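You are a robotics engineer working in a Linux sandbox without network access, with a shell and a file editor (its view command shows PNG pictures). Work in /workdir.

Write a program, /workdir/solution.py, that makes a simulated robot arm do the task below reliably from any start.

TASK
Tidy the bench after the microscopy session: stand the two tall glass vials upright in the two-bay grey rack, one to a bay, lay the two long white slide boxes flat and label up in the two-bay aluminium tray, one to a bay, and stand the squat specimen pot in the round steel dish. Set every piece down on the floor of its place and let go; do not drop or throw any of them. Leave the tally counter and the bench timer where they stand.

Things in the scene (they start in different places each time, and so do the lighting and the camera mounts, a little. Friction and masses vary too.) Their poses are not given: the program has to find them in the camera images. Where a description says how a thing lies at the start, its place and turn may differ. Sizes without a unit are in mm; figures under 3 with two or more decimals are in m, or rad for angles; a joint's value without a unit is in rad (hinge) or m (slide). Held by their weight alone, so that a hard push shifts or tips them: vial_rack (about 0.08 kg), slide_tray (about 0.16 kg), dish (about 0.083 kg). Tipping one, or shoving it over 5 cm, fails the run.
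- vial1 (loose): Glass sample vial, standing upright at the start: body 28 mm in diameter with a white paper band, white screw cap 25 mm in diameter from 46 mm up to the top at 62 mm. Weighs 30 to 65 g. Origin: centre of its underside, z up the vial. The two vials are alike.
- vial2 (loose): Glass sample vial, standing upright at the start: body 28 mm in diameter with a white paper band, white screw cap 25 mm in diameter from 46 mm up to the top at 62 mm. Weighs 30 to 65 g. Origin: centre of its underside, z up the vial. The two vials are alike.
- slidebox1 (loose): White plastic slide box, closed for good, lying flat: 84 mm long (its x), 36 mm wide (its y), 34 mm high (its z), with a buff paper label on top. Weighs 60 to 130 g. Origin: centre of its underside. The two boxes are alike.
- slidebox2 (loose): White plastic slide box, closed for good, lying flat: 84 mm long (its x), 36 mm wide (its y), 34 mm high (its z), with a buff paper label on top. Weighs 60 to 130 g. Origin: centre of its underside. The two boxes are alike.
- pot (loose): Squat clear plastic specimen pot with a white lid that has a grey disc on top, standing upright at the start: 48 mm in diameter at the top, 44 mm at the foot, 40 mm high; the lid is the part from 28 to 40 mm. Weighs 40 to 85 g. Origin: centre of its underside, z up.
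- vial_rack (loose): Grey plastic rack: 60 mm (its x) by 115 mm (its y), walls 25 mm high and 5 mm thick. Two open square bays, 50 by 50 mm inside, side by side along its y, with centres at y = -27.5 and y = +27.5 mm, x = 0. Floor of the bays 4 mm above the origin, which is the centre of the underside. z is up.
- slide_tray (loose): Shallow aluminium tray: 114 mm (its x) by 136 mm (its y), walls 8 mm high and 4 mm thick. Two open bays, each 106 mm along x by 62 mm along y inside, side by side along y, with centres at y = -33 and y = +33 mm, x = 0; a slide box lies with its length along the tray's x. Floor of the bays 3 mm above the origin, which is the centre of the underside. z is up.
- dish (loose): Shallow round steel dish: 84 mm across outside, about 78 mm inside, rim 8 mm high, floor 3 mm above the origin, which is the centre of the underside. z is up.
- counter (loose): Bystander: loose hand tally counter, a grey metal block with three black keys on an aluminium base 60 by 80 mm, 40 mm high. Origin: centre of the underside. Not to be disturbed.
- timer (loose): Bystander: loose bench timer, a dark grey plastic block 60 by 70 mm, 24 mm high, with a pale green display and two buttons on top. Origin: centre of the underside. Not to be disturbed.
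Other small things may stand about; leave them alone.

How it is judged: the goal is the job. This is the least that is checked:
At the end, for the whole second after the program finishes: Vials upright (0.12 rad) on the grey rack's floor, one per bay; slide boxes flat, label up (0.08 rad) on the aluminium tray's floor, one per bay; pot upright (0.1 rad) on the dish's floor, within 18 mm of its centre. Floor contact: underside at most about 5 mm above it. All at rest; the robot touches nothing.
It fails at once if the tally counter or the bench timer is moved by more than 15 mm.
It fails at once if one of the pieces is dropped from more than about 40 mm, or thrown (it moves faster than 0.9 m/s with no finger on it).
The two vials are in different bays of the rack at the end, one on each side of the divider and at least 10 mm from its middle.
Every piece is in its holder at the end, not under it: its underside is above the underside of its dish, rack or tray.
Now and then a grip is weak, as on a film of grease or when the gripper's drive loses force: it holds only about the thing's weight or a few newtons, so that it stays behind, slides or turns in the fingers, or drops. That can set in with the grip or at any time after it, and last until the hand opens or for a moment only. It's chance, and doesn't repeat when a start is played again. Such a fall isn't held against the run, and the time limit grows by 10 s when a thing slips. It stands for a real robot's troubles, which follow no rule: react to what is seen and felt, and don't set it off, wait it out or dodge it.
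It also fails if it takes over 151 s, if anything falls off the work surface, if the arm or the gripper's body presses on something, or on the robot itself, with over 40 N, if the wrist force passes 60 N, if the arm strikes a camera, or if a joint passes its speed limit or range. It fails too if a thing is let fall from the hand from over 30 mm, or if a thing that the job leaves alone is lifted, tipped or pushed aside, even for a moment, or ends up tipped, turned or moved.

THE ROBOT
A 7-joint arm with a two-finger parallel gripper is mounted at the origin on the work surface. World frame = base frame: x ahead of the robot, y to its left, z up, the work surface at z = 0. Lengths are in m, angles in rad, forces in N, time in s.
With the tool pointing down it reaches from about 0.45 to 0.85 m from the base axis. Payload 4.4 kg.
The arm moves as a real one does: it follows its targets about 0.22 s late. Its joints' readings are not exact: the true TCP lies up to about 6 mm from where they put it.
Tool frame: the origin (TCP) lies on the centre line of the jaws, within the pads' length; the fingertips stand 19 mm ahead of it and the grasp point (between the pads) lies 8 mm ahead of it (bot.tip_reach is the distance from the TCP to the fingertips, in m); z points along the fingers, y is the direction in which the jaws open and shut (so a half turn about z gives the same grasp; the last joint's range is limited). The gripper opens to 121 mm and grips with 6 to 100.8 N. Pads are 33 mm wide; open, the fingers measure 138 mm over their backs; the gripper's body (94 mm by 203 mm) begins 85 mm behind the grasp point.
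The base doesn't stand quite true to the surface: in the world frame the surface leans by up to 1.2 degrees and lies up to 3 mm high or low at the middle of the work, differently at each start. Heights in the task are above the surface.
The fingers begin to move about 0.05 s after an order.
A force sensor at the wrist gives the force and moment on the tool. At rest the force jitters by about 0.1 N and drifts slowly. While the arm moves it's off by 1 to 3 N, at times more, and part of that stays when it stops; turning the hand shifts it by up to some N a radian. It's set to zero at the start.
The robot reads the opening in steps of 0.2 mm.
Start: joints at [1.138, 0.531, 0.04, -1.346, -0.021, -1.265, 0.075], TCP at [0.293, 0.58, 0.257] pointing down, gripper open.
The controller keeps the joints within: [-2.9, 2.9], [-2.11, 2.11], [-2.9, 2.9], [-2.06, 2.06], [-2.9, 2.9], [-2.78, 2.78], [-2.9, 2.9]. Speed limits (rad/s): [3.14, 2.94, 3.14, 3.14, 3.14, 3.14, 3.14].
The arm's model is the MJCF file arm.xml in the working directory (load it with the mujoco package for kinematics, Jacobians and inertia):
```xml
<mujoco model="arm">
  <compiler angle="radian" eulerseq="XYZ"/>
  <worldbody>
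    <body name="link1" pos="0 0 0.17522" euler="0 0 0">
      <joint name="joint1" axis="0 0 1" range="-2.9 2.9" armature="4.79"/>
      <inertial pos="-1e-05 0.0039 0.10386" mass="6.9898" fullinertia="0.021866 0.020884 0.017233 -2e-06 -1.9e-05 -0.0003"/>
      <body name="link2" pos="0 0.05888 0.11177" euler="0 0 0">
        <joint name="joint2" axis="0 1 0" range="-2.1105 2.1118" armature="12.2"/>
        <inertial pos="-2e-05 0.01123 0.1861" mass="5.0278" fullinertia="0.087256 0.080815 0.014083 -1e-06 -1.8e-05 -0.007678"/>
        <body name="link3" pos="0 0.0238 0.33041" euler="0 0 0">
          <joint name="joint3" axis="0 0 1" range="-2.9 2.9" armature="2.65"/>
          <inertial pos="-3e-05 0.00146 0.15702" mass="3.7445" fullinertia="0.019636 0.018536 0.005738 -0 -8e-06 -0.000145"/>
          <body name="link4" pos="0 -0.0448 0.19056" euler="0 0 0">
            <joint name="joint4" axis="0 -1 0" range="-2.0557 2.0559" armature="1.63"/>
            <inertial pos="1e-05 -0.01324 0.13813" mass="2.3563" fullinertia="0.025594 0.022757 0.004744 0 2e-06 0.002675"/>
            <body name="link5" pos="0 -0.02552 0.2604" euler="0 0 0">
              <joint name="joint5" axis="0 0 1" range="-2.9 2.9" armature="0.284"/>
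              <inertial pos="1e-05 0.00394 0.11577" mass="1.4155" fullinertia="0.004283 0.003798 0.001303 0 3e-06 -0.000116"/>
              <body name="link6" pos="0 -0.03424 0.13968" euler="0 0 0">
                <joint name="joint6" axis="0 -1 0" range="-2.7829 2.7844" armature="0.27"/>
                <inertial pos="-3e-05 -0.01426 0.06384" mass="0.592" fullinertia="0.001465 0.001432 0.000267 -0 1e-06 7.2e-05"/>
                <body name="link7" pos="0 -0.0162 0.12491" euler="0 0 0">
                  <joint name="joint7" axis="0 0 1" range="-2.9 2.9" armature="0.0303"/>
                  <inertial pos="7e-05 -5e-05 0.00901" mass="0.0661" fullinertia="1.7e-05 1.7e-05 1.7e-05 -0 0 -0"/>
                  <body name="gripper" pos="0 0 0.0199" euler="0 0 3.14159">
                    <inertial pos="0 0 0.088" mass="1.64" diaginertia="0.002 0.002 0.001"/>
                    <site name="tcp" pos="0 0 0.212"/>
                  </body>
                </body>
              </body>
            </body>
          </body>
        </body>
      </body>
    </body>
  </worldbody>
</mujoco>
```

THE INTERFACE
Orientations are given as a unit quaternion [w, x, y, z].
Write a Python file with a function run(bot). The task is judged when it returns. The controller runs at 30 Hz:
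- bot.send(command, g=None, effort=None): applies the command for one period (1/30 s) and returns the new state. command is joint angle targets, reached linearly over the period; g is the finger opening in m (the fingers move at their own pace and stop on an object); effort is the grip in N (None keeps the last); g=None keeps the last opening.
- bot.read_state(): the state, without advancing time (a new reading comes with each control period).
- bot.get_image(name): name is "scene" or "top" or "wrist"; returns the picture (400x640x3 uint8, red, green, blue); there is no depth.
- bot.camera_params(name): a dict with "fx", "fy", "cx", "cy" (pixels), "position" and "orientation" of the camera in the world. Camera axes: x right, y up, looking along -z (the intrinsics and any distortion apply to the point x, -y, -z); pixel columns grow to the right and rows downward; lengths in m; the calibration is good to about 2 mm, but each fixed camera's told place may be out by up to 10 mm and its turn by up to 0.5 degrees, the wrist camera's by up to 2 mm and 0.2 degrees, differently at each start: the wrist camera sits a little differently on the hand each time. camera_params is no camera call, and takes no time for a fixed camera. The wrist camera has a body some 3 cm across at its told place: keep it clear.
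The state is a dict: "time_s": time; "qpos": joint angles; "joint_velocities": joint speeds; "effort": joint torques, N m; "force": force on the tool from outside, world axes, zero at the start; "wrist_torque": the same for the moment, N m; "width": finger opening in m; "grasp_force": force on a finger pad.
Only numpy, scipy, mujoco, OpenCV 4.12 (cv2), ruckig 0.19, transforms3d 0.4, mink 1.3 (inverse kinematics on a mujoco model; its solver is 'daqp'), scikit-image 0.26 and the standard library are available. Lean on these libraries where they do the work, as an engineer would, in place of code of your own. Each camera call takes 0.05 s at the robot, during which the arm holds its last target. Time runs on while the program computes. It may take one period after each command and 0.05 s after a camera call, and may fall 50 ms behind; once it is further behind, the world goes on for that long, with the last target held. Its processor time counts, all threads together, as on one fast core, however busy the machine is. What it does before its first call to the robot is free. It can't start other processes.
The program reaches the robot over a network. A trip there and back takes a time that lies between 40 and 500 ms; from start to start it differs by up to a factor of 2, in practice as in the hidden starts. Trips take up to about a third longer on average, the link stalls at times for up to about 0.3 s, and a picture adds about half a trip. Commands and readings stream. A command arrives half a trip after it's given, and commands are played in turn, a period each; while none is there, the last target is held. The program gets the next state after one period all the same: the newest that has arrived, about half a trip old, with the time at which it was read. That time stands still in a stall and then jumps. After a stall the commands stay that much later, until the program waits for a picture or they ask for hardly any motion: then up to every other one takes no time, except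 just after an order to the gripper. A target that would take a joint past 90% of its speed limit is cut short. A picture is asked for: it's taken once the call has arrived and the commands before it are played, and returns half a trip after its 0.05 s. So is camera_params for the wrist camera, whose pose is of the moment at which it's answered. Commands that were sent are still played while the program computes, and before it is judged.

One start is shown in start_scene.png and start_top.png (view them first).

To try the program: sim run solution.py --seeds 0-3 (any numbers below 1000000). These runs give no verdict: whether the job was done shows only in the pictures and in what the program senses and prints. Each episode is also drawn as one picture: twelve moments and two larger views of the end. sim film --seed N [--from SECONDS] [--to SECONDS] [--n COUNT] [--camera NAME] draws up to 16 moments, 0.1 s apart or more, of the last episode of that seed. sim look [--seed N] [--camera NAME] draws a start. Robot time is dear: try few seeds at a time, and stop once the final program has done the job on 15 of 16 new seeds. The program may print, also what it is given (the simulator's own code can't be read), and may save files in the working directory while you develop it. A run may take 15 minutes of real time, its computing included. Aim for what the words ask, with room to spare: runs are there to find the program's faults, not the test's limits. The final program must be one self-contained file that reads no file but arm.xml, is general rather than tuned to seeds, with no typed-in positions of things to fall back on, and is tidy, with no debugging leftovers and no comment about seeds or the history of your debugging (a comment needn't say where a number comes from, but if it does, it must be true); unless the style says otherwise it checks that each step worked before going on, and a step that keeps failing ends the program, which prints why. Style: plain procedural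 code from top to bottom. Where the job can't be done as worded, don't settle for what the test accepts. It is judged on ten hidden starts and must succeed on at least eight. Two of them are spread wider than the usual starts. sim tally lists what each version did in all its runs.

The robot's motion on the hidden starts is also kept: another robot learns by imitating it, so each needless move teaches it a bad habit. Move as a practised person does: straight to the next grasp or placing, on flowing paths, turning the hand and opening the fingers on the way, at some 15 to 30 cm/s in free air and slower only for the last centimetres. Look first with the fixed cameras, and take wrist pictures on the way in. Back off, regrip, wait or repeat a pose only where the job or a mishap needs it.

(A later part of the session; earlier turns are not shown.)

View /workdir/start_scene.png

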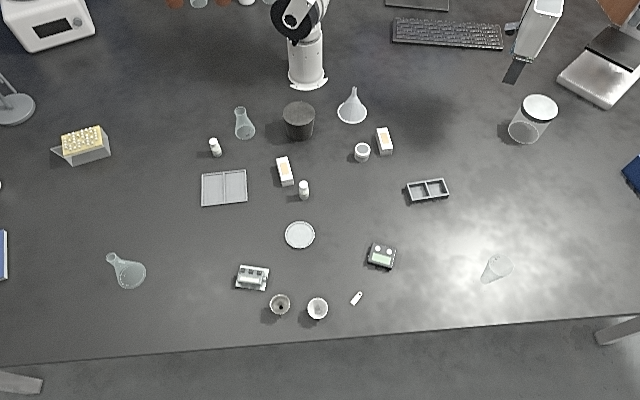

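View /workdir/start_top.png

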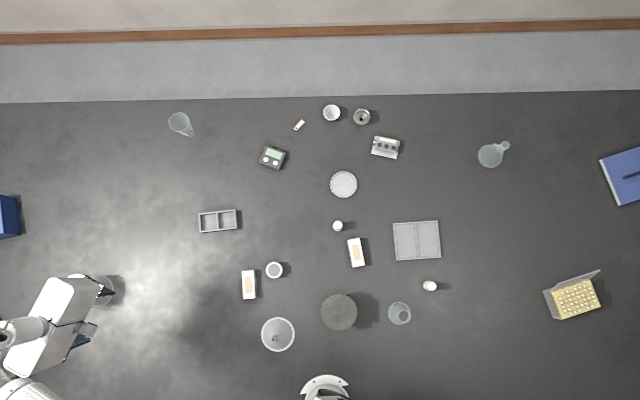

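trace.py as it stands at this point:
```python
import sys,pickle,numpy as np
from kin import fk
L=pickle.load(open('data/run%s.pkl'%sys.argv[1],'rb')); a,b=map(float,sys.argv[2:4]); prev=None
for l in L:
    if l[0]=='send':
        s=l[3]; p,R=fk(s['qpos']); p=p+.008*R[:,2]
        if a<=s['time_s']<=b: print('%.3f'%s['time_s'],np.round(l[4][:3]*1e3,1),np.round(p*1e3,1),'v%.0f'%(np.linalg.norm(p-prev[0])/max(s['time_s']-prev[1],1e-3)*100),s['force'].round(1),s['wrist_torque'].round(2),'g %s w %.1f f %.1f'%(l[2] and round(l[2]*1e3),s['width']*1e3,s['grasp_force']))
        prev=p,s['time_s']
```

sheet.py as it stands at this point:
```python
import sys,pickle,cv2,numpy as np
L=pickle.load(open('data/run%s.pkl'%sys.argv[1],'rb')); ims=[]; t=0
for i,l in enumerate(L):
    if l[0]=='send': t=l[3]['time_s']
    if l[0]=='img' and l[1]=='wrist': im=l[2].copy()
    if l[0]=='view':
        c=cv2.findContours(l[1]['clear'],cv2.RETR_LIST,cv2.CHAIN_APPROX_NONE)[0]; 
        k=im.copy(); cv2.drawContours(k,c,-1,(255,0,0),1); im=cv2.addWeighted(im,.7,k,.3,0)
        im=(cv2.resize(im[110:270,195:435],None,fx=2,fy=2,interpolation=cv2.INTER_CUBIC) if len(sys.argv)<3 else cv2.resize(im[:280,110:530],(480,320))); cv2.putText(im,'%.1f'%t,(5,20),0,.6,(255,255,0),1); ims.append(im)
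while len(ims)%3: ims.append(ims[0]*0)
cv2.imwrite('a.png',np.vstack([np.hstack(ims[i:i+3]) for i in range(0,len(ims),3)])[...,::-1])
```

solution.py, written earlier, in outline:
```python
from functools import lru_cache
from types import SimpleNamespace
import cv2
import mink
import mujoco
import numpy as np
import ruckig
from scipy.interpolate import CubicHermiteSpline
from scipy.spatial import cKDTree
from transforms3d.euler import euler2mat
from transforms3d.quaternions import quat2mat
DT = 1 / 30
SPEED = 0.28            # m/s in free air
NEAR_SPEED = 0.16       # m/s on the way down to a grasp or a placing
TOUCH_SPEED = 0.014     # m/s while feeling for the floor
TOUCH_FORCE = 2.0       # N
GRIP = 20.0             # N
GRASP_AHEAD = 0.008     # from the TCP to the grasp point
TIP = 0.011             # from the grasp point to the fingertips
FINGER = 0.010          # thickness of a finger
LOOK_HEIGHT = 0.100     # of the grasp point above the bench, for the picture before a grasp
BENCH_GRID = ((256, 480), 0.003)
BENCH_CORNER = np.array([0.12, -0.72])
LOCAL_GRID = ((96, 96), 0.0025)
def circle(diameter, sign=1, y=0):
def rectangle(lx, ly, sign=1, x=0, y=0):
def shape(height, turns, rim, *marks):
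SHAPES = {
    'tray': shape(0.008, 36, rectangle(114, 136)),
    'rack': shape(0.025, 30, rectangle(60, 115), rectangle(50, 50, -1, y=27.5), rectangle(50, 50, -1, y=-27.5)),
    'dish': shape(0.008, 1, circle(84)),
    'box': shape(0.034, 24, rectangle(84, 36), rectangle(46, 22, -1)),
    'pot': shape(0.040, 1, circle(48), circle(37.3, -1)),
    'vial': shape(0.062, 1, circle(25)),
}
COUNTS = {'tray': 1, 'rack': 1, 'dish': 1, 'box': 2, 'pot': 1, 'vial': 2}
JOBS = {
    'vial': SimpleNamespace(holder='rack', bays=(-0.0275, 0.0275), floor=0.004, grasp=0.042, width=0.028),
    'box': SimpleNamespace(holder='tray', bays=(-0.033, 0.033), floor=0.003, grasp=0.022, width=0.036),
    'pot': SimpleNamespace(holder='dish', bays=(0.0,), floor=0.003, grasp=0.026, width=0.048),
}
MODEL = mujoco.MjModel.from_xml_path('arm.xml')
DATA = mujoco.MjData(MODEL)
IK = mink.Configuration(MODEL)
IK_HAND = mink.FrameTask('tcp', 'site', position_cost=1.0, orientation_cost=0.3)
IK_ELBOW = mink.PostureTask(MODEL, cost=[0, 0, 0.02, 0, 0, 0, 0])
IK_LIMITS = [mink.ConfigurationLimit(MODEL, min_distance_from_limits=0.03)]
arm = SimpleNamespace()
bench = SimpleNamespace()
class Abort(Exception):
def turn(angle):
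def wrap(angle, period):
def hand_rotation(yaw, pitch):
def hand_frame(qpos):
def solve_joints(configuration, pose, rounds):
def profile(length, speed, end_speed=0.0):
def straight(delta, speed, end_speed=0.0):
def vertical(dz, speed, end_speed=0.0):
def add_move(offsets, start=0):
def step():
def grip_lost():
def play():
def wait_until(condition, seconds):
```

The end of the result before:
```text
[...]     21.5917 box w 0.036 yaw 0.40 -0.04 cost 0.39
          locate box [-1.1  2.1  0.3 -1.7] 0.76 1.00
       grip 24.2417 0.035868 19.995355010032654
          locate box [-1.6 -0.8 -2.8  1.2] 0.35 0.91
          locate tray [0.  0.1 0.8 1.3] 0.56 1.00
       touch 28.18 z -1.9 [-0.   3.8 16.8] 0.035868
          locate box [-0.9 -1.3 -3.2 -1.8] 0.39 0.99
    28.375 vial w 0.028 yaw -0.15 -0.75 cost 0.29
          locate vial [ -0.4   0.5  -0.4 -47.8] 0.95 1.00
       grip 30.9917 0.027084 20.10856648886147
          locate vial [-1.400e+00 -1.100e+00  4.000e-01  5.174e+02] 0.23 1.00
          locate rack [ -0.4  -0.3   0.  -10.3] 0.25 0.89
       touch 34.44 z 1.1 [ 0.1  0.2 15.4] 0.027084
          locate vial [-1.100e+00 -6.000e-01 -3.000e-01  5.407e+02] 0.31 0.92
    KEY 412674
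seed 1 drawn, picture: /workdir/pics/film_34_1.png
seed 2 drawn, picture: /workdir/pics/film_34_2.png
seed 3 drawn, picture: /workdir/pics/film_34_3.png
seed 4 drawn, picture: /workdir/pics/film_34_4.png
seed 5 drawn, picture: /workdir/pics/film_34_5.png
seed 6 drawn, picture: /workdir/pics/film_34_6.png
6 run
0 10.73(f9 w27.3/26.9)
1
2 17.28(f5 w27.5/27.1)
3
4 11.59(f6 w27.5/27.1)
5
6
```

```bash
cd /workdir; python trace.py 2 16.8 19.2 | cut -c1-150; python sheet.py 2 w; cp a.png b.png; python sheet.py 4; python trace.py 4 18.6 19.8; python trace.py 6 27.5 28.5
```

View /workdir/pics/film_34_2.png

View /workdir/a.png

View /workdir/pics/film_34_4.png

```text
16.942 [ 550.9 -110.    43.7] [ 551.3 -109.8   44.4] v0 [-0.6  0.3  5. ] [ 0.12  0.02 -0.01] g 0.0 w 27.1 f 20.0
16.975 [ 550.9 -110.    43.7] [ 551.3 -109.8   44.4] v0 [-0.5  0.3  5.7] [ 0.16 -0.    0.01] g 0.0 w 27.1 f 20.0
17.017 [ 550.9 -110.    44. ] [ 551.3 -109.9   44.4] v0 [-0.4  0.6  6.5] [ 0.19 -0.02  0.01] g 0.0 w 27.1 f 20.0
17.042 [ 550.9 -109.9   44.7] [ 551.3 -109.9   44.4] v0 [-0.5  0.4  6.4] [ 0.19  0.   -0.01] g 0.0 w 27.1 f 20.0
17.075 [ 550.8 -109.6   46.2] [ 551.3 -110.    44.4] v0 [-0.5  0.4  6.3] [0.17 0.   0.  ] g 0.0 w 27.1 f 20.0
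17.108 [ 550.7 -108.9   48.5] [ 551.3 -110.    44.4] v0 [-0.6  0.5  6.3] [ 0.18  0.   -0.01] g 0.0 w 27.1 f 20.0
17.142 [ 550.4 -107.4   51.7] [ 551.3 -110.    44.4] v0 [-0.4  0.6  6.5] [ 0.2  -0.01  0.  ] g 0.0 w 27.1 f 20.0
17.175 [ 550.  -105.    55.7] [ 551.3 -110.    44.4] v0 [-0.6  0.5  6.4] [ 0.18 -0.01  0.  ] g 0.0 w 27.1 f 20.0
17.192 [ 549.5 -101.8   60.5] [ 551.3 -110.    44.4] v0 [-0.5  0.5  6.5] [ 0.19 -0.01 -0.  ] g 0.0 w 27.1 f 20.0
17.192 [548.8 -97.8  66.2] [ 551.3 -110.    44.4] v0 [-0.5  0.5  6.5] [ 0.19 -0.01 -0.  ] g 0.0 w 27.1 f 20.0
17.283 [547.9 -92.9  72.6] [ 551.2 -110.1   44.2] v0 [-0.3 -0.4  0. ] [-0.03 -0.06 -0.02] g 0.0 w 27.5 f 4.8
17.308 [546.9 -87.1  79.4] [ 551.2 -110.1   44.2] v0 [-0.4 -0.3  0.2] [-0.02 -0.05 -0.  ] g 0.0 w 27.5 f 4.0
17.350 [545.7 -80.5  86.5] [ 551.2 -110.1   44.2] v0 [-0.1  0.  -0.2] [-0.01 -0.07 -0.  ] g 0.0 w 27.5 f 3.6
17.383 [544.4 -73.1  93.6] [ 551.1 -110.2   44.4] v1 [-0.2  0.1 -1. ] [-0.01 -0.08  0.01] g 0.0 w 27.5 f 3.6
17.408 [543.  -64.8 100.5] [ 550.9 -110.4   44.8] v2 [-0.4 -0.5 -1.4] [-0.07 -0.05  0.  ] g 0.0 w 27.5 f 3.6
17.450 [541.5 -56.1 106.9] [ 550.3 -110.2   46.4] v4 [-0.1 -1.  -2.1] [-0.13 -0.05  0.01] g 0.0 w 27.5 f 3.6
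17.483 [539.9 -47.1 112.5] [ 549.8 -109.5   48.4] v7 [-0.1 -1.5 -2.1] [-0.13 -0.04  0.01] g 0.0 w 27.5 f 3.6
17.517 [538.3 -38.  117.4] [ 549.4 -108.1   51.1] v9 [-0.2 -1.3 -1.6] [-0.13 -0.05  0.  ] g 0.0 w 27.1 f 3.5
17.550 [536.7 -29.  121.4] [ 549.  -105.9   54.8] v13 [ 0.5 -1.6 -1. ] [-0.2  -0.11 -0.  ] g 0.0 w 24.9 f 2.8
17.583 [535.1 -19.9 124.5] [ 548.5 -103.    59.1] v16 [ 0.4 -1.6 -1. ] [-0.15 -0.04 -0.01] g 0.0 w 24.9 f 3.5
17.617 [533.5 -10.9 126.8] [548.1 -99.4  64.2] v19 [ 0.2 -1.8 -0.6] [-0.15 -0.05  0.01] g 0.0 w 24.7 f 3.5
17.642 [532.   -1.8 128.3] [547.6 -96.2  68.3] v21 [-0.6 -1.8 -0.8] [-0.18 -0.05  0.  ] g 0.0 w 24.7 f 3.5
17.675 [530.4   7.3 129.1] [547.  -91.2  74.2] v23 [-0.5 -1.7 -0.8] [-0.16 -0.06  0.01] g 0.0 w 23.6 f 0.0
17.717 [528.8  16.3 129.3] [546.1 -83.9  81.9] v26 [-0.3 -1.8 -0.6] [-0.14 -0.05 -0.01] g 0.0 w 10.8 f 0.0
17.742 [527.2  25.4 129.4] [545.5 -78.9  86.7] v28 [-0.3 -2.3 -0.7] [-0.13 -0.04 -0.01] g 0.0 w 6.4 f 0.0
17.783 [525.6  34.5 129.4] [544.3 -69.8  94.6] v29 [-0.9 -1.  -0.2] [-0.11 -0.04  0.  ] g 0.0 w 2.7 f 0.0
17.817 [524.   43.5 129.4] [543.3 -62.  100.6] v30 [ 0.4 -0.9  0.7] [-0.1  -0.04 -0.  ] g 0.0 w 1.3 f 0.0
17.850 [522.4  52.6 129.4] [542.2 -53.7 106.2] v30 [-0.5 -0.3  1.3] [-0.08 -0.05  0.  ] g 0.0 w 0.7 f 0.0
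17.883 [520.8  61.7 129.4] [541.  -45.2 111.2] v30 [-0.2 -0.7  0.8] [-0.06 -0.05 -0.  ] g 0.0 w 0.5 f 0.0
17.908 [519.2  70.7 129.4] [540.  -38.7 114.5] v30 [-0.5 -1.2  1.5] [-0.06 -0.04  0.01] g 0.0 w 0.5 f 0.0
17.950 [517.7  79.8 129.4] [538.3 -27.7 119.2] v29 [-0.4 -0.5  1.1] [-0.05 -0.03  0.01] g 0.0 w 0.5 f 0.0
17.975 [516.1  88.8 129.4] [537.2 -21.  121.5] v29 [-1.1 -0.3  1.3] [-0.05 -0.04 -0.  ] g 0.0 w 0.5 f 0.0
18.008 [514.5  97.9 129.4] [535.7 -12.1 123.9] v28 [-0.6 -1.   1.4] [-0.04 -0.03  0.  ] g 0.0 w 0.5 f 0.0
18.042 [512.9 107.  129.4] [534.1  -3.1 125.7] v28 [-0.6 -1.1  1.3] [-0.05 -0.02  0.  ] g 0.0 w 0.5 f 0.0
18.075 [511.3 116.  129.4] [532.5   5.9 127.1] v28 [-0.3 -0.1  1.2] [-0.04 -0.04 -0.  ] g 0.0 w 0.5 f 0.0
18.108 [509.7 125.1 129.4] [530.8  14.9 128. ] v28 [-0.   0.2  0.4] [-0.04 -0.03 -0.  ] g 0.0 w 0.5 f 0.0
18.142 [508.1 134.2 129.4] [528.9  24.  128.6] v28 [ 0.1 -0.   0.1] [-0.02 -0.02  0.01] g 0.0 w 0.5 f 0.0
18.183 [506.5 143.2 129.4] [526.6  35.3 129.1] v28 [ 0.5 -0.9  0.4] [-0.04 -0.03 -0.  ] g 0.0 w 0.5 f 0.0
18.217 [505.  152.3 129.4] [524.8  44.4 129.4] v28 [ 0.3 -0.6  0.2] [-0.03 -0.01 -0.  ] g 0.0 w 0.5 f 0.0
18.242 [503.4 161.3 129.4] [523.6  51.1 129.5] v27 [ 0.6 -0.   0.3] [-0.04 -0.02  0.  ] g 0.0 w 0.5 f 0.0
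18.275 [501.8 170.4 129.4] [522.   60.2 129.7] v27 [ 0.3 -0.   0.3] [-0.04 -0.02  0.  ] g 0.0 w 0.5 f 0.0
18.308 [500.2 179.5 129.4] [520.4  69.2 129.8] v28 [0.1 0.1 0.3] [-0.04 -0.04 -0.  ] g 0.0 w 0.5 f 0.0
18.342 [498.6 188.5 129.4] [518.8  78.2 129.8] v27 [ 0.7 -0.8 -0.2] [-0.03 -0.03 -0.  ] g 0.0 w 0.5 f 0.0
18.375 [497.  197.6 129.4] [517.2  87.2 129.9] v28 [-0.  -0.5  0.5] [-0.03 -0.01  0.  ] g 0.0 w 0.5 f 0.0
18.408 [495.4 206.7 129.4] [515.6  96.2 129.9] v27 [ 0.2 -0.  -0. ] [-0.01 -0.07 -0.01] g 0.0 w 0.5 f 0.0
18.450 [493.8 215.7 129.4] [513.4 107.4 129.9] v27 [-0.2  0.4 -0. ] [-0.03 -0.01  0.01] g 0.0 w 0.5 f 0.0
18.483 [492.3 224.7 129.4] [511.7 116.3 130. ] v27 [-0.1  0.2 -0.5] [-0.03  0.01  0.  ] g 0.0 w 0.5 f 0.0
18.517 [490.7 233.5 129.4] [510.2 125.2 130.1] v27 [ 0.3  0.7 -1.3] [-0.03 -0.02 -0.01] g 0.0 w 0.5 f 0.0
18.542 [489.3 241.7 129.4] [509.  131.8 130.2] v27 [-0.2  0.3 -0.7] [-0.02 -0.03 -0.  ] g 0.0 w 0.5 f 0.0
18.575 [488.  249.1 129.4] [507.5 140.8 130.3] v27 [-0.1  0.5 -1. ] [-0.02 -0.02 -0.  ] g 0.0 w 0.5 f 0.0
18.617 [486.8 255.7 129.4] [505.5 152.  130.3] v27 [-0.8 -0.6 -0. ] [-0.05 -0.02 -0.01] g 0.0 w 0.5 f 0.0
18.642 [485.8 261.5 129.3] [504.3 158.7 130.3] v27 [-0.  -0.1  0.4] [-0.02 -0.03  0.  ] g 0.0 w 0.5 f 0.0
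18.683 [485.  266.4 129. ] [502.4 170.  130.4] v28 [ 0.3 -0.2  0.4] [-0.03 -0.02  0.  ] g 0.0 w 0.5 f 0.0
18.708 [484.3 270.4 128.2] [501.2 176.8 130.4] v28 [-0.4 -0.   0.2] [-0.03 -0.02 -0.01] g 0.0 w 0.5 f 0.0
18.783 [ 432.5 -336.7   70.8] [ 431.8 -335.3   72.3] v11 [-0.1  0.5 -1.4] [-0.05 -0.04 -0.  ] g 0.0 w 35.9 f 20.0
18.817 [ 432.7 -336.8   70.5] [ 432.1 -335.5   72.2] v1 [-0.1  0.8 -1.2] [-0.03 -0.03 -0.01] g 0.0 w 35.9 f 20.0
18.850 [ 433.1 -337.2   69.8] [ 432.4 -335.6   72.1] v1 [-0.   0.7 -1.1] [-0.03 -0.03 -0.  ] g 0.0 w 35.9 f 20.0
18.883 [ 433.9 -337.8   68.3] [ 432.7 -335.6   72. ] v1 [-0.1  0.6 -0.9] [-0.03 -0.03  0.  ] g 0.0 w 35.9 f 20.0
18.917 [ 434.7 -338.5   66.1] [ 432.9 -335.7   71.9] v1 [-0.1  0.7 -1. ] [-0.02 -0.04 -0.01] g 0.0 w 35.9 f 20.0
18.950 [ 435.4 -339.1   63. ] [ 433.1 -335.7   71.8] v1 [ 0.   0.7 -0.8] [-0.01 -0.03 -0.01] g 0.0 w 35.9 f 20.0
18.983 [ 435.9 -339.5   59.2] [ 433.2 -335.8   71.6] v1 [-0.1  0.7 -0.7] [-0.   -0.   -0.01] g 0.0 w 35.9 f 20.0
19.017 [ 436.1 -339.7   54.8] [ 433.4 -335.9   71.3] v1 [-0.2  0.8 -0.7] [-0.   -0.01 -0.01] g 0.0 w 35.9 f 20.0
19.050 [ 436.1 -339.7   50.2] [ 433.8 -336.2   70.8] v2 [-0.2  0.8 -0.4] [-0.02  0.   -0.01] g 0.0 w 35.9 f 20.0
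19.083 [ 436.1 -339.7   45.5] [ 434.2 -336.6   69.9] v3 [ 0.   0.6 -0.3] [-0.01 -0.01 -0.  ] g 0.0 w 35.9 f 20.0
19.117 [ 436.1 -339.7   40.9] [ 434.8 -337.    68.6] v5 [-0.3  0.5 -0.6] [-0.03 -0.03  0.01] g 0.0 w 35.9 f 20.0
19.150 [ 436.1 -339.7   36.8] [ 435.3 -337.3   66.6] v6 [0.5 0.5 0.1] [-0.04 -0.04  0.01] g 0.0 w 35.9 f 20.0
19.175 [ 436.1 -339.7   33.3] [ 435.6 -337.5   64.8] v8 [ 0.5  1.1 -0.3] [ 0.   -0.06 -0.01] g 0.0 w 35.9 f 20.0
19.217 [ 436.1 -339.7   30.6] [ 436.1 -337.9   61. ] v9 [-0.3  0.6 -0.3] [-0.01 -0.02 -0.  ] g 0.0 w 35.9 f 20.0
19.250 [ 436.1 -339.7   28.7] [ 436.6 -338.5   57.5] v11 [ 0.1  0.6 -0.5] [-0.05 -0.05 -0.  ] g 0.0 w 35.9 f 20.0
19.283 [ 436.1 -339.7   27.5] [ 436.9 -338.9   53.6] v12 [ 0.4  0.2 -0.8] [-0.05 -0.06 -0.01] g 0.0 w 35.9 f 20.0
19.317 [ 436.1 -339.7   26.8] [ 436.9 -339.2   49.5] v12 [ 0.9  0.1 -0.7] [-0.05 -0.06 -0.01] g 0.0 w 35.9 f 20.0
19.342 [ 436.1 -339.7   26.3] [ 436.8 -339.2   46.3] v12 [ 0.4  0.6 -0.7] [-0.06 -0.05 -0.01] g 0.0 w 35.9 f 20.0
19.383 [ 436.1 -339.7   25.8] [ 436.4 -339.2   41.4] v12 [ 0.   0.5 -1.4] [-0.05 -0.04  0.  ] g 0.0 w 35.9 f 20.0
19.417 [ 436.1 -339.7   25.3] [ 436.1 -339.2   37.8] v11 [-0.4  0.5 -2.2] [-0.03 -0.03  0.  ] g 0.0 w 35.9 f 20.0
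19.450 [ 436.1 -339.7   24.9] [ 435.9 -339.2   34.8] v9 [-0.6  1.  -2.2] [-0.03 -0.03 -0.  ] g 0.0 w 35.9 f 20.0
19.483 [ 436.1 -339.7   24.4] [ 435.7 -339.1   32.9] v6 [ 0.8  7.9 41.9] [ 1.76 -0.13  0.03] g 0.0 w 35.9 f 20.1
19.517 [ 436.1 -339.7   24.4] [ 435.7 -339.1   32.1] v2 [ 0.8 11.1 40.9] [ 2.57 -0.   -0.02] g 50 w 35.9 f 20.1
19.683 [ 436.1 -339.7   24.4] [ 436.5 -340.2   27.1] v3 [0.4 0.2 0.4] [-0.05 -0.06 -0.01] g 50 w 44.8 f 0.0
19.717 [ 436.1 -339.7   24.5] [ 436.4 -340.1   26.4] v2 [ 2.4  4.9 31.1] [ 0.92 -0.58 -0.03] g 50 w 46.5 f 20.9
19.750 [ 436.1 -339.7   24.7] [ 436.4 -340.1   26.4] v0 [ 2.5  6.2 26.2] [ 1.18 -0.57 -0.05] g 50 w 46.5 f 20.7
19.783 [ 436.1 -339.7   25.5] [ 436.4 -340.1   26.4] v0 [ 0.5  5.7 23.1] [ 1.06 -0.09 -0.06] g 50 w 46.5 f 20.6
27.517 [ 527.4 -260.8   36.8] [ 527.7 -260.3   50.5] v11 [ 0.1 -0.3 -1.4] [-0.07 -0.04  0.02] g 0.0 w 35.9 f 20.0
27.550 [ 527.4 -260.8   36.3] [ 527.4 -260.3   47.3] v10 [ 0.1 -0.2 -1.3] [-0.05 -0.03  0.01] g 0.0 w 35.9 f 20.0
27.583 [ 527.4 -260.8   35.8] [ 527.2 -260.3   44.6] v8 [ 0.3 -0.3 -1.7] [-0.05 -0.03  0.01] g 0.0 w 35.9 f 20.0
27.608 [ 527.4 -260.8   35.4] [ 527.  -260.4   42.9] v7 [ 0.7 -0.3 -1.2] [-0.07 -0.03  0.02] g 0.0 w 35.9 f 20.0
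27.642 [ 527.4 -260.8   34.9] [ 526.9 -260.4   41.1] v5 [ 0.5 -0.4 -1.1] [-0.07 -0.03  0.01] g 0.0 w 35.9 f 20.0
27.683 [ 527.4 -260.8   34.4] [ 526.9 -260.5   39.5] v4 [ 0.4 -0.6 -1.1] [-0.06 -0.03  0.03] g 0.0 w 35.9 f 20.0
27.717 [ 527.4 -260.8   34. ] [ 527.  -260.5   38.5] v3 [-0.1 -0.6 -1. ] [-0.06 -0.02  0.01] g 0.0 w 35.9 f 20.0
27.750 [ 527.4 -260.8   33.5] [ 527.2 -260.5   37.8] v2 [-0.2 -0.5 -0.7] [-0.07 -0.03  0.02] g 0.0 w 35.9 f 20.0
27.775 [ 527.4 -260.8   33. ] [ 527.3 -260.5   37.3] v2 [ 0.1 -0.6 -0.5] [-0.06 -0.03  0.01] g 0.0 w 35.9 f 20.0
27.817 [ 527.4 -260.8   32.6] [ 527.4 -260.6   36.6] v2 [ 0.  -0.4 -0.5] [-0.05 -0.03  0.01] g 0.0 w 35.9 f 20.0
27.850 [ 527.4 -260.8   32.1] [ 527.5 -260.5   36.1] v2 [-0.1 -0.4 -0.5] [-0.05 -0.03  0.01] g 0.0 w 35.9 f 20.0
27.883 [ 527.4 -260.8   31.6] [ 527.6 -260.5   35.7] v1 [ 0.1 -0.5 -0.5] [-0.06 -0.04  0.01] g 0.0 w 35.9 f 20.0
27.908 [ 527.4 -260.8   31.2] [ 527.6 -260.5   35.3] v1 [ 0.1 -0.6 -0.5] [-0.05 -0.03  0.02] g 0.0 w 35.9 f 20.0
27.950 [ 527.4 -260.8   30.7] [ 527.7 -260.5   34.7] v1 [ 0.2 -0.7 -0.4] [-0.06 -0.02  0.01] g 0.0 w 35.9 f 20.0
27.983 [ 527.4 -260.8   30.2] [ 527.7 -260.5   34.2] v2 [ 0.1 -0.8 -0.2] [-0.07 -0.03  0.02] g 0.0 w 35.9 f 20.0
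28.017 [ 527.4 -260.8   29.8] [ 527.7 -260.5   33.7] v2 [ 0.4 -0.5 -0.4] [-0.04 -0.03  0.01] g 0.0 w 35.9 f 20.0
28.042 [ 527.4 -260.8   29.3] [ 527.7 -260.5   33.3] v2 [ 0.3 -0.5 -0.5] [-0.06 -0.02  0.02] g 0.0 w 35.9 f 20.0
28.083 [ 527.4 -260.8   28.8] [ 527.6 -260.5   32.6] v2 [ 0.2 -0.3 -0.3] [-0.07 -0.03  0.02] g 0.0 w 35.9 f 20.0
28.117 [ 527.4 -260.8   28.4] [ 527.6 -260.5   32.1] v2 [ 0.1 -0.4 -0.3] [-0.06 -0.03  0.02] g 0.0 w 35.9 f 20.0
28.150 [ 527.4 -260.8   27.9] [ 527.6 -260.5   31.6] v2 [ 0.1 -0.5 -0.1] [-0.07 -0.02  0.02] g 0.0 w 35.9 f 20.0
28.183 [ 527.4 -260.8   27.4] [ 527.6 -260.5   31.3] v1 [-0.   3.8 16.8] [ 0.77  0.2  -0.02] g 0.0 w 35.9 f 20.0
28.217 [ 527.4 -260.8   27.4] [ 527.6 -260.7   31.3] v1 [ 0.6  3.3 14.7] [0.66 0.05 0.01] g 50 w 35.9 f 20.0
28.375 [ 527.4 -260.8   27.4] [ 527.7 -261.4   29.6] v1 [ 0.7 -0.6  0.5] [-0.06 -0.05  0.02] g 50 w 44.7 f 0.0
28.408 [ 527.4 -260.8   27.5] [ 527.5 -261.3   29. ] v2 [ 0.4 -0.4  0.1] [-0.05 -0.03  0.02] g 50 w 47.4 f 0.0
28.433 [ 527.4 -260.8   27.8] [ 527.3 -261.3   28.6] v2 [ 0.4 -0.3 -0.1] [-0.05 -0.02  0.  ] g 50 w 48.5 f 0.0
28.475 [ 527.4 -260.8   28.6] [ 527.2 -261.2   28.2] v1 [ 0.4 -0.5 -0.2] [-0.04 -0.04  0.02] g 50 w 49.4 f 0.0
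```

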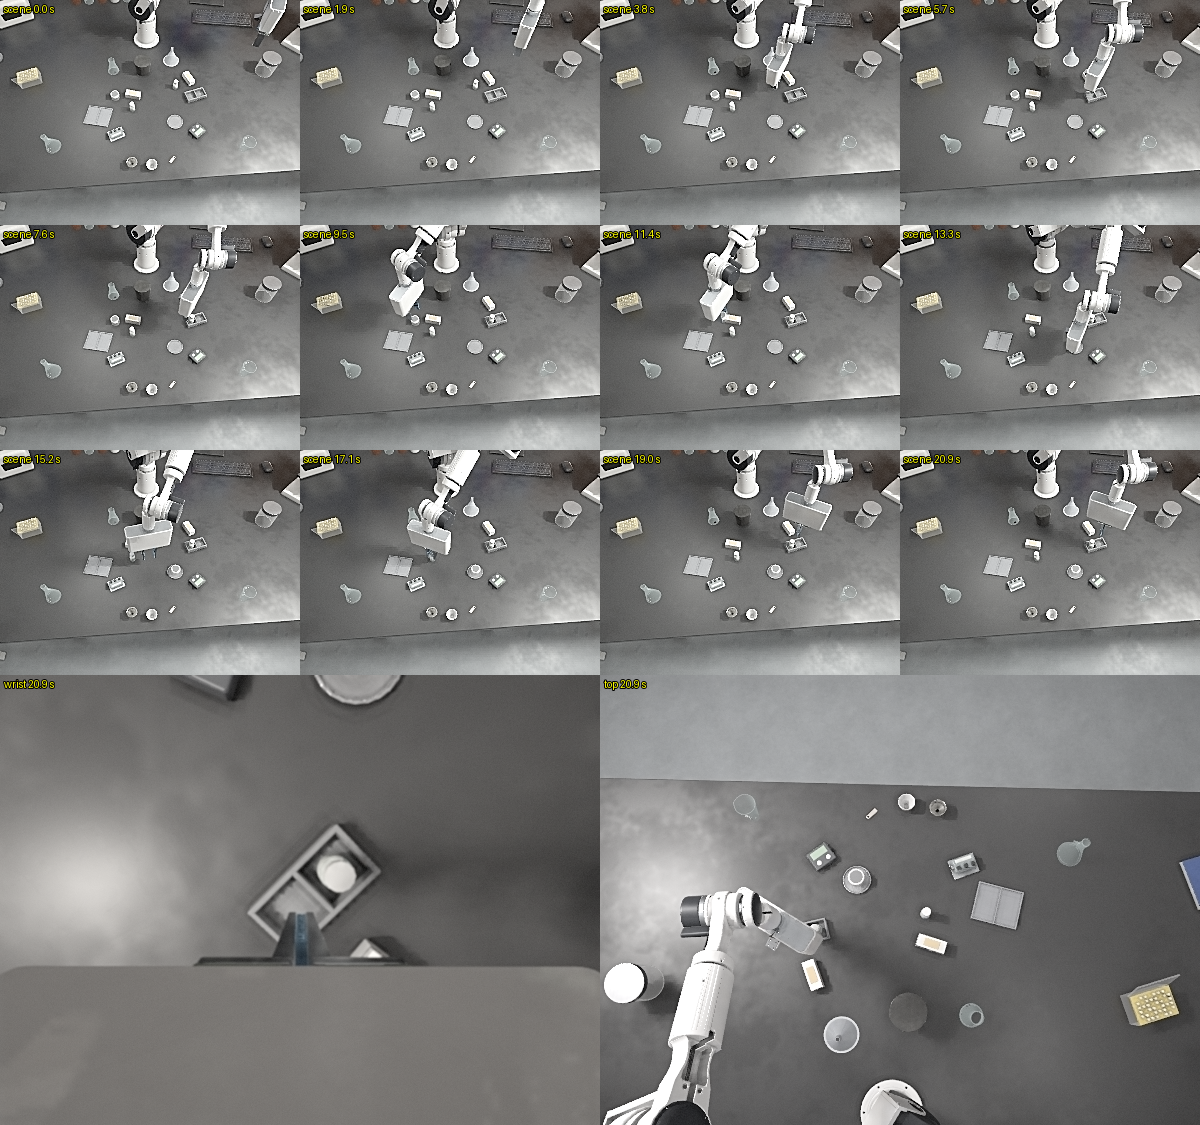

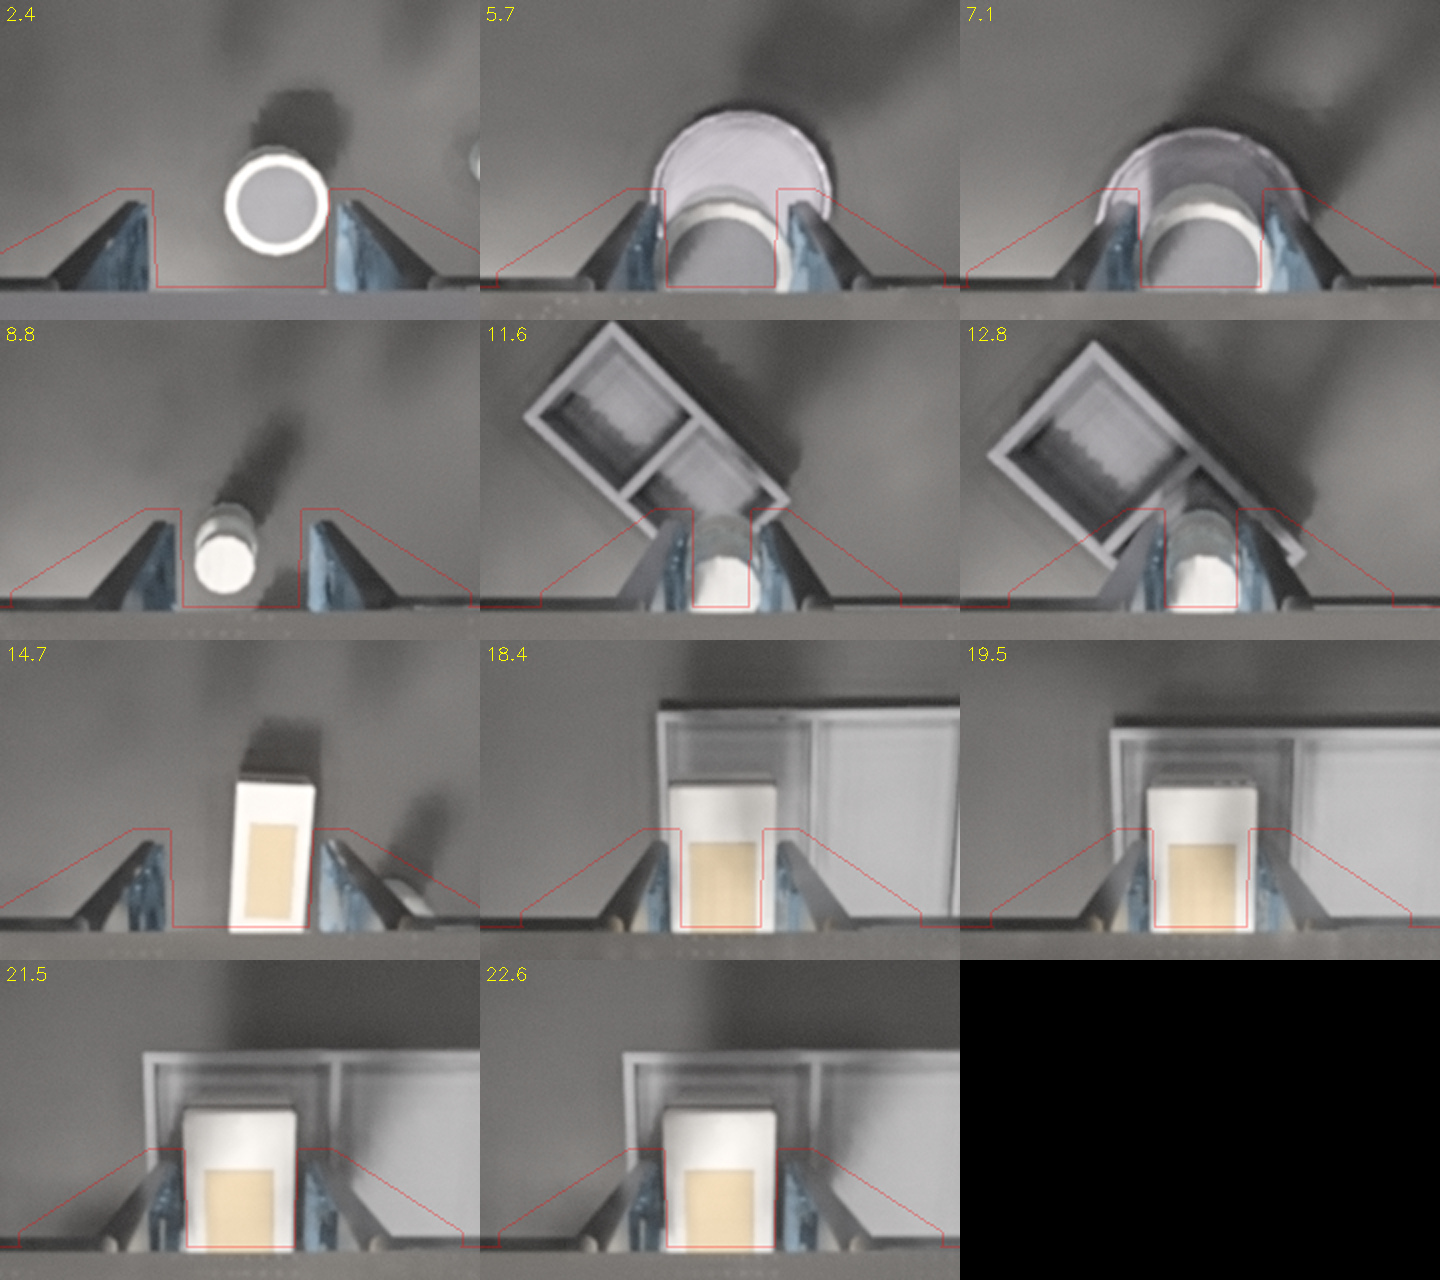

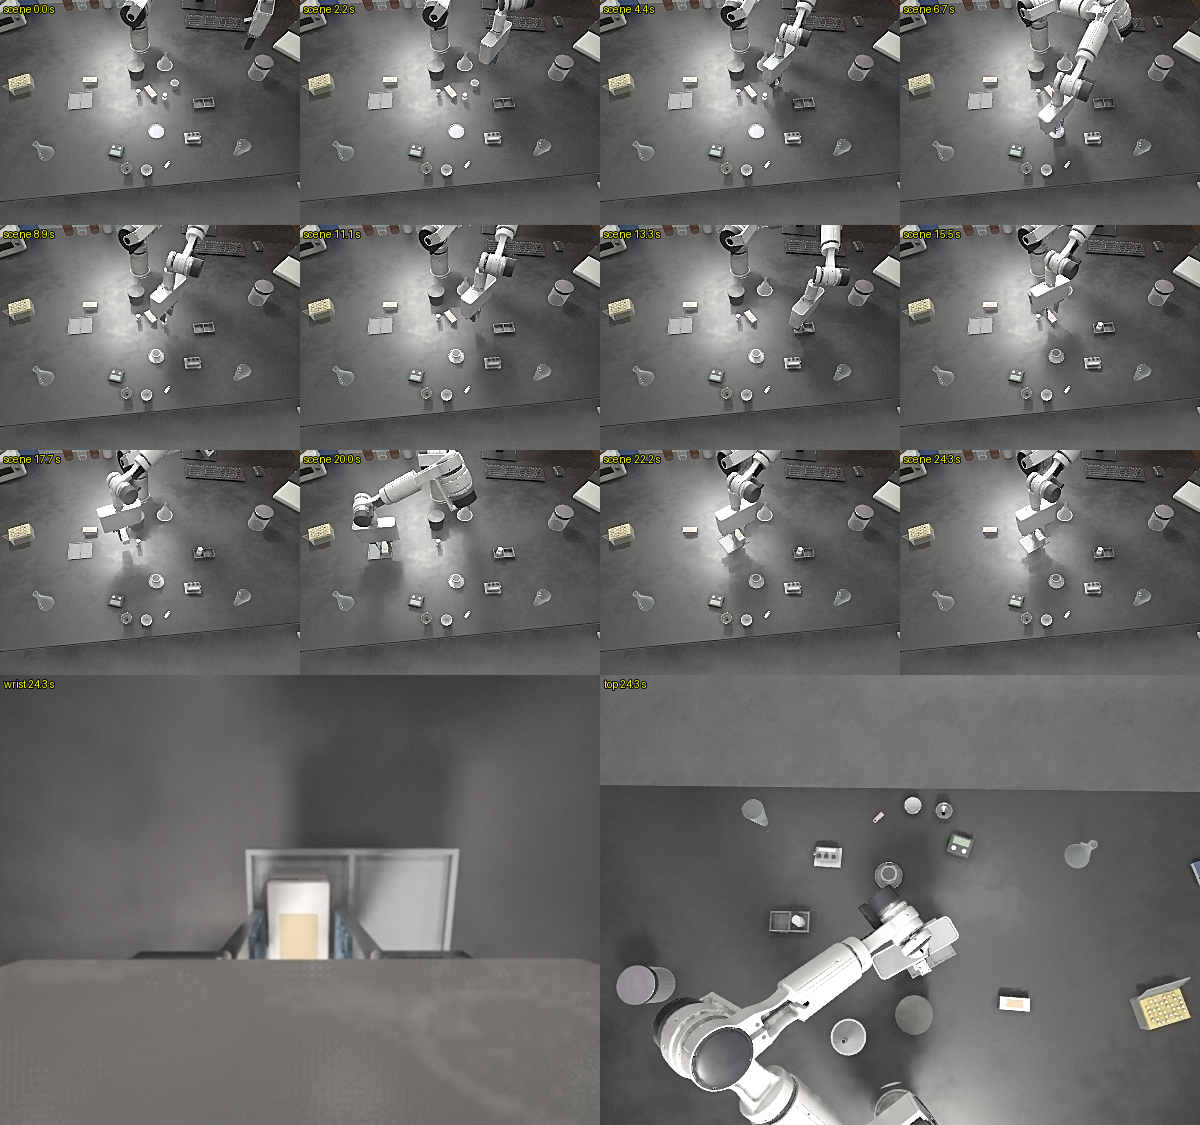

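```bash
cd /workdir; cat > off.py <<'E'
import pickle, numpy as np, cv2
from types import SimpleNamespace
import solution as S
np.set_printoptions(precision=1,suppress=True,linewidth=160)
def views(n):
    L=pickle.load(open('data/run%s.pkl'%n,'rb')); out=[]; t=0; fixed=[]; par={}
    for l in L:
        if l[0]=='send': t=l[3]['time_s']
        if l[0]=='par': par[l[1]]=l[2]
        if l[0]=='img':
            im=l[2]
            if l[1]!='wrist':
                p=par[l[1]]; v=S.make_view(im,p,p['position'],S.quat2mat(p['orientation'])); v.im=im; fixed.append(v)
        if l[0]=='view':
            v=SimpleNamespace(**l[1]); v.blue=im[...,2].astype(np.float32); v.im=im; v.t=t; out.append(v)
    return out,fixed
def draw(v,name,pose,k=4,im=None):
    if im is None: im=cv2.resize(v.im,None,fx=k,fy=k,interpolation=cv2.INTER_CUBIC)
    for p in S.project(v,S.outline(name,pose,S.SHAPES[name].edges[:,:2])): cv2.circle(im,tuple(((p+.5)*k).astype(int)),1,(255,0,0),-1)
    return im
E
python - <<'E'
from off import *
V,_=views(4); ims=[]
for v in (V[7],V[8]):
  for sp in (0.003,0.01):
    p=S.locate(v,'tray',np.array([.432,-.37,0,0]),.03,sp); print(p*1e3, v.hand*1e3)
  ims.append(draw(v,'tray',p)[560:1080,1000:2100])
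cv2.imwrite('a.png',np.vstack(ims)[...,::-1])
for i,v in enumerate(V): print(i,v.t,v.hand*1e3)
E
```

View /workdir/a.png

```text
      locate tray [ 4.6 -2.6 -2.3 11.3] 0.59 0.99
[ 436.6 -372.6   -2.3   11.3] [ 430.7 -333.3   73.9]
      locate tray [ 4.5 -2.8 -3.  13.1] 0.59 0.97
[ 436.5 -372.8   -3.    13.1] [ 430.7 -333.3   73.9]
      locate tray [ 4.2 -2.8 -1.  14.3] 0.51 0.98
[ 436.2 -372.8   -1.    14.3] [ 436.  -339.5   31.3]
      locate tray [ 4.2 -2.9 -1.2 14.5] 0.51 0.98
[ 436.2 -372.9   -1.2   14.5] [ 436.  -339.5   31.3]
0 2.3917 [373.3 196.8 114.6]
1 5.725 [665.8  48.9  80.6]
2 7.1417 [674.   44.3  36.8]
3 8.7833 [493.7 112.5 108. ]
4 11.5917 [527.8 285.  103.8]
5 12.7667 [530.1 300.8  54.8]
6 14.7 [434.3  54.3 106.6]
7 18.4167 [ 430.7 -333.3   73.9]
8 19.5167 [ 436.  -339.5   31.3]
9 21.4833 [441.3 -46.2 103.6]
10 22.625 [440.5 -32.2 103.5]
```

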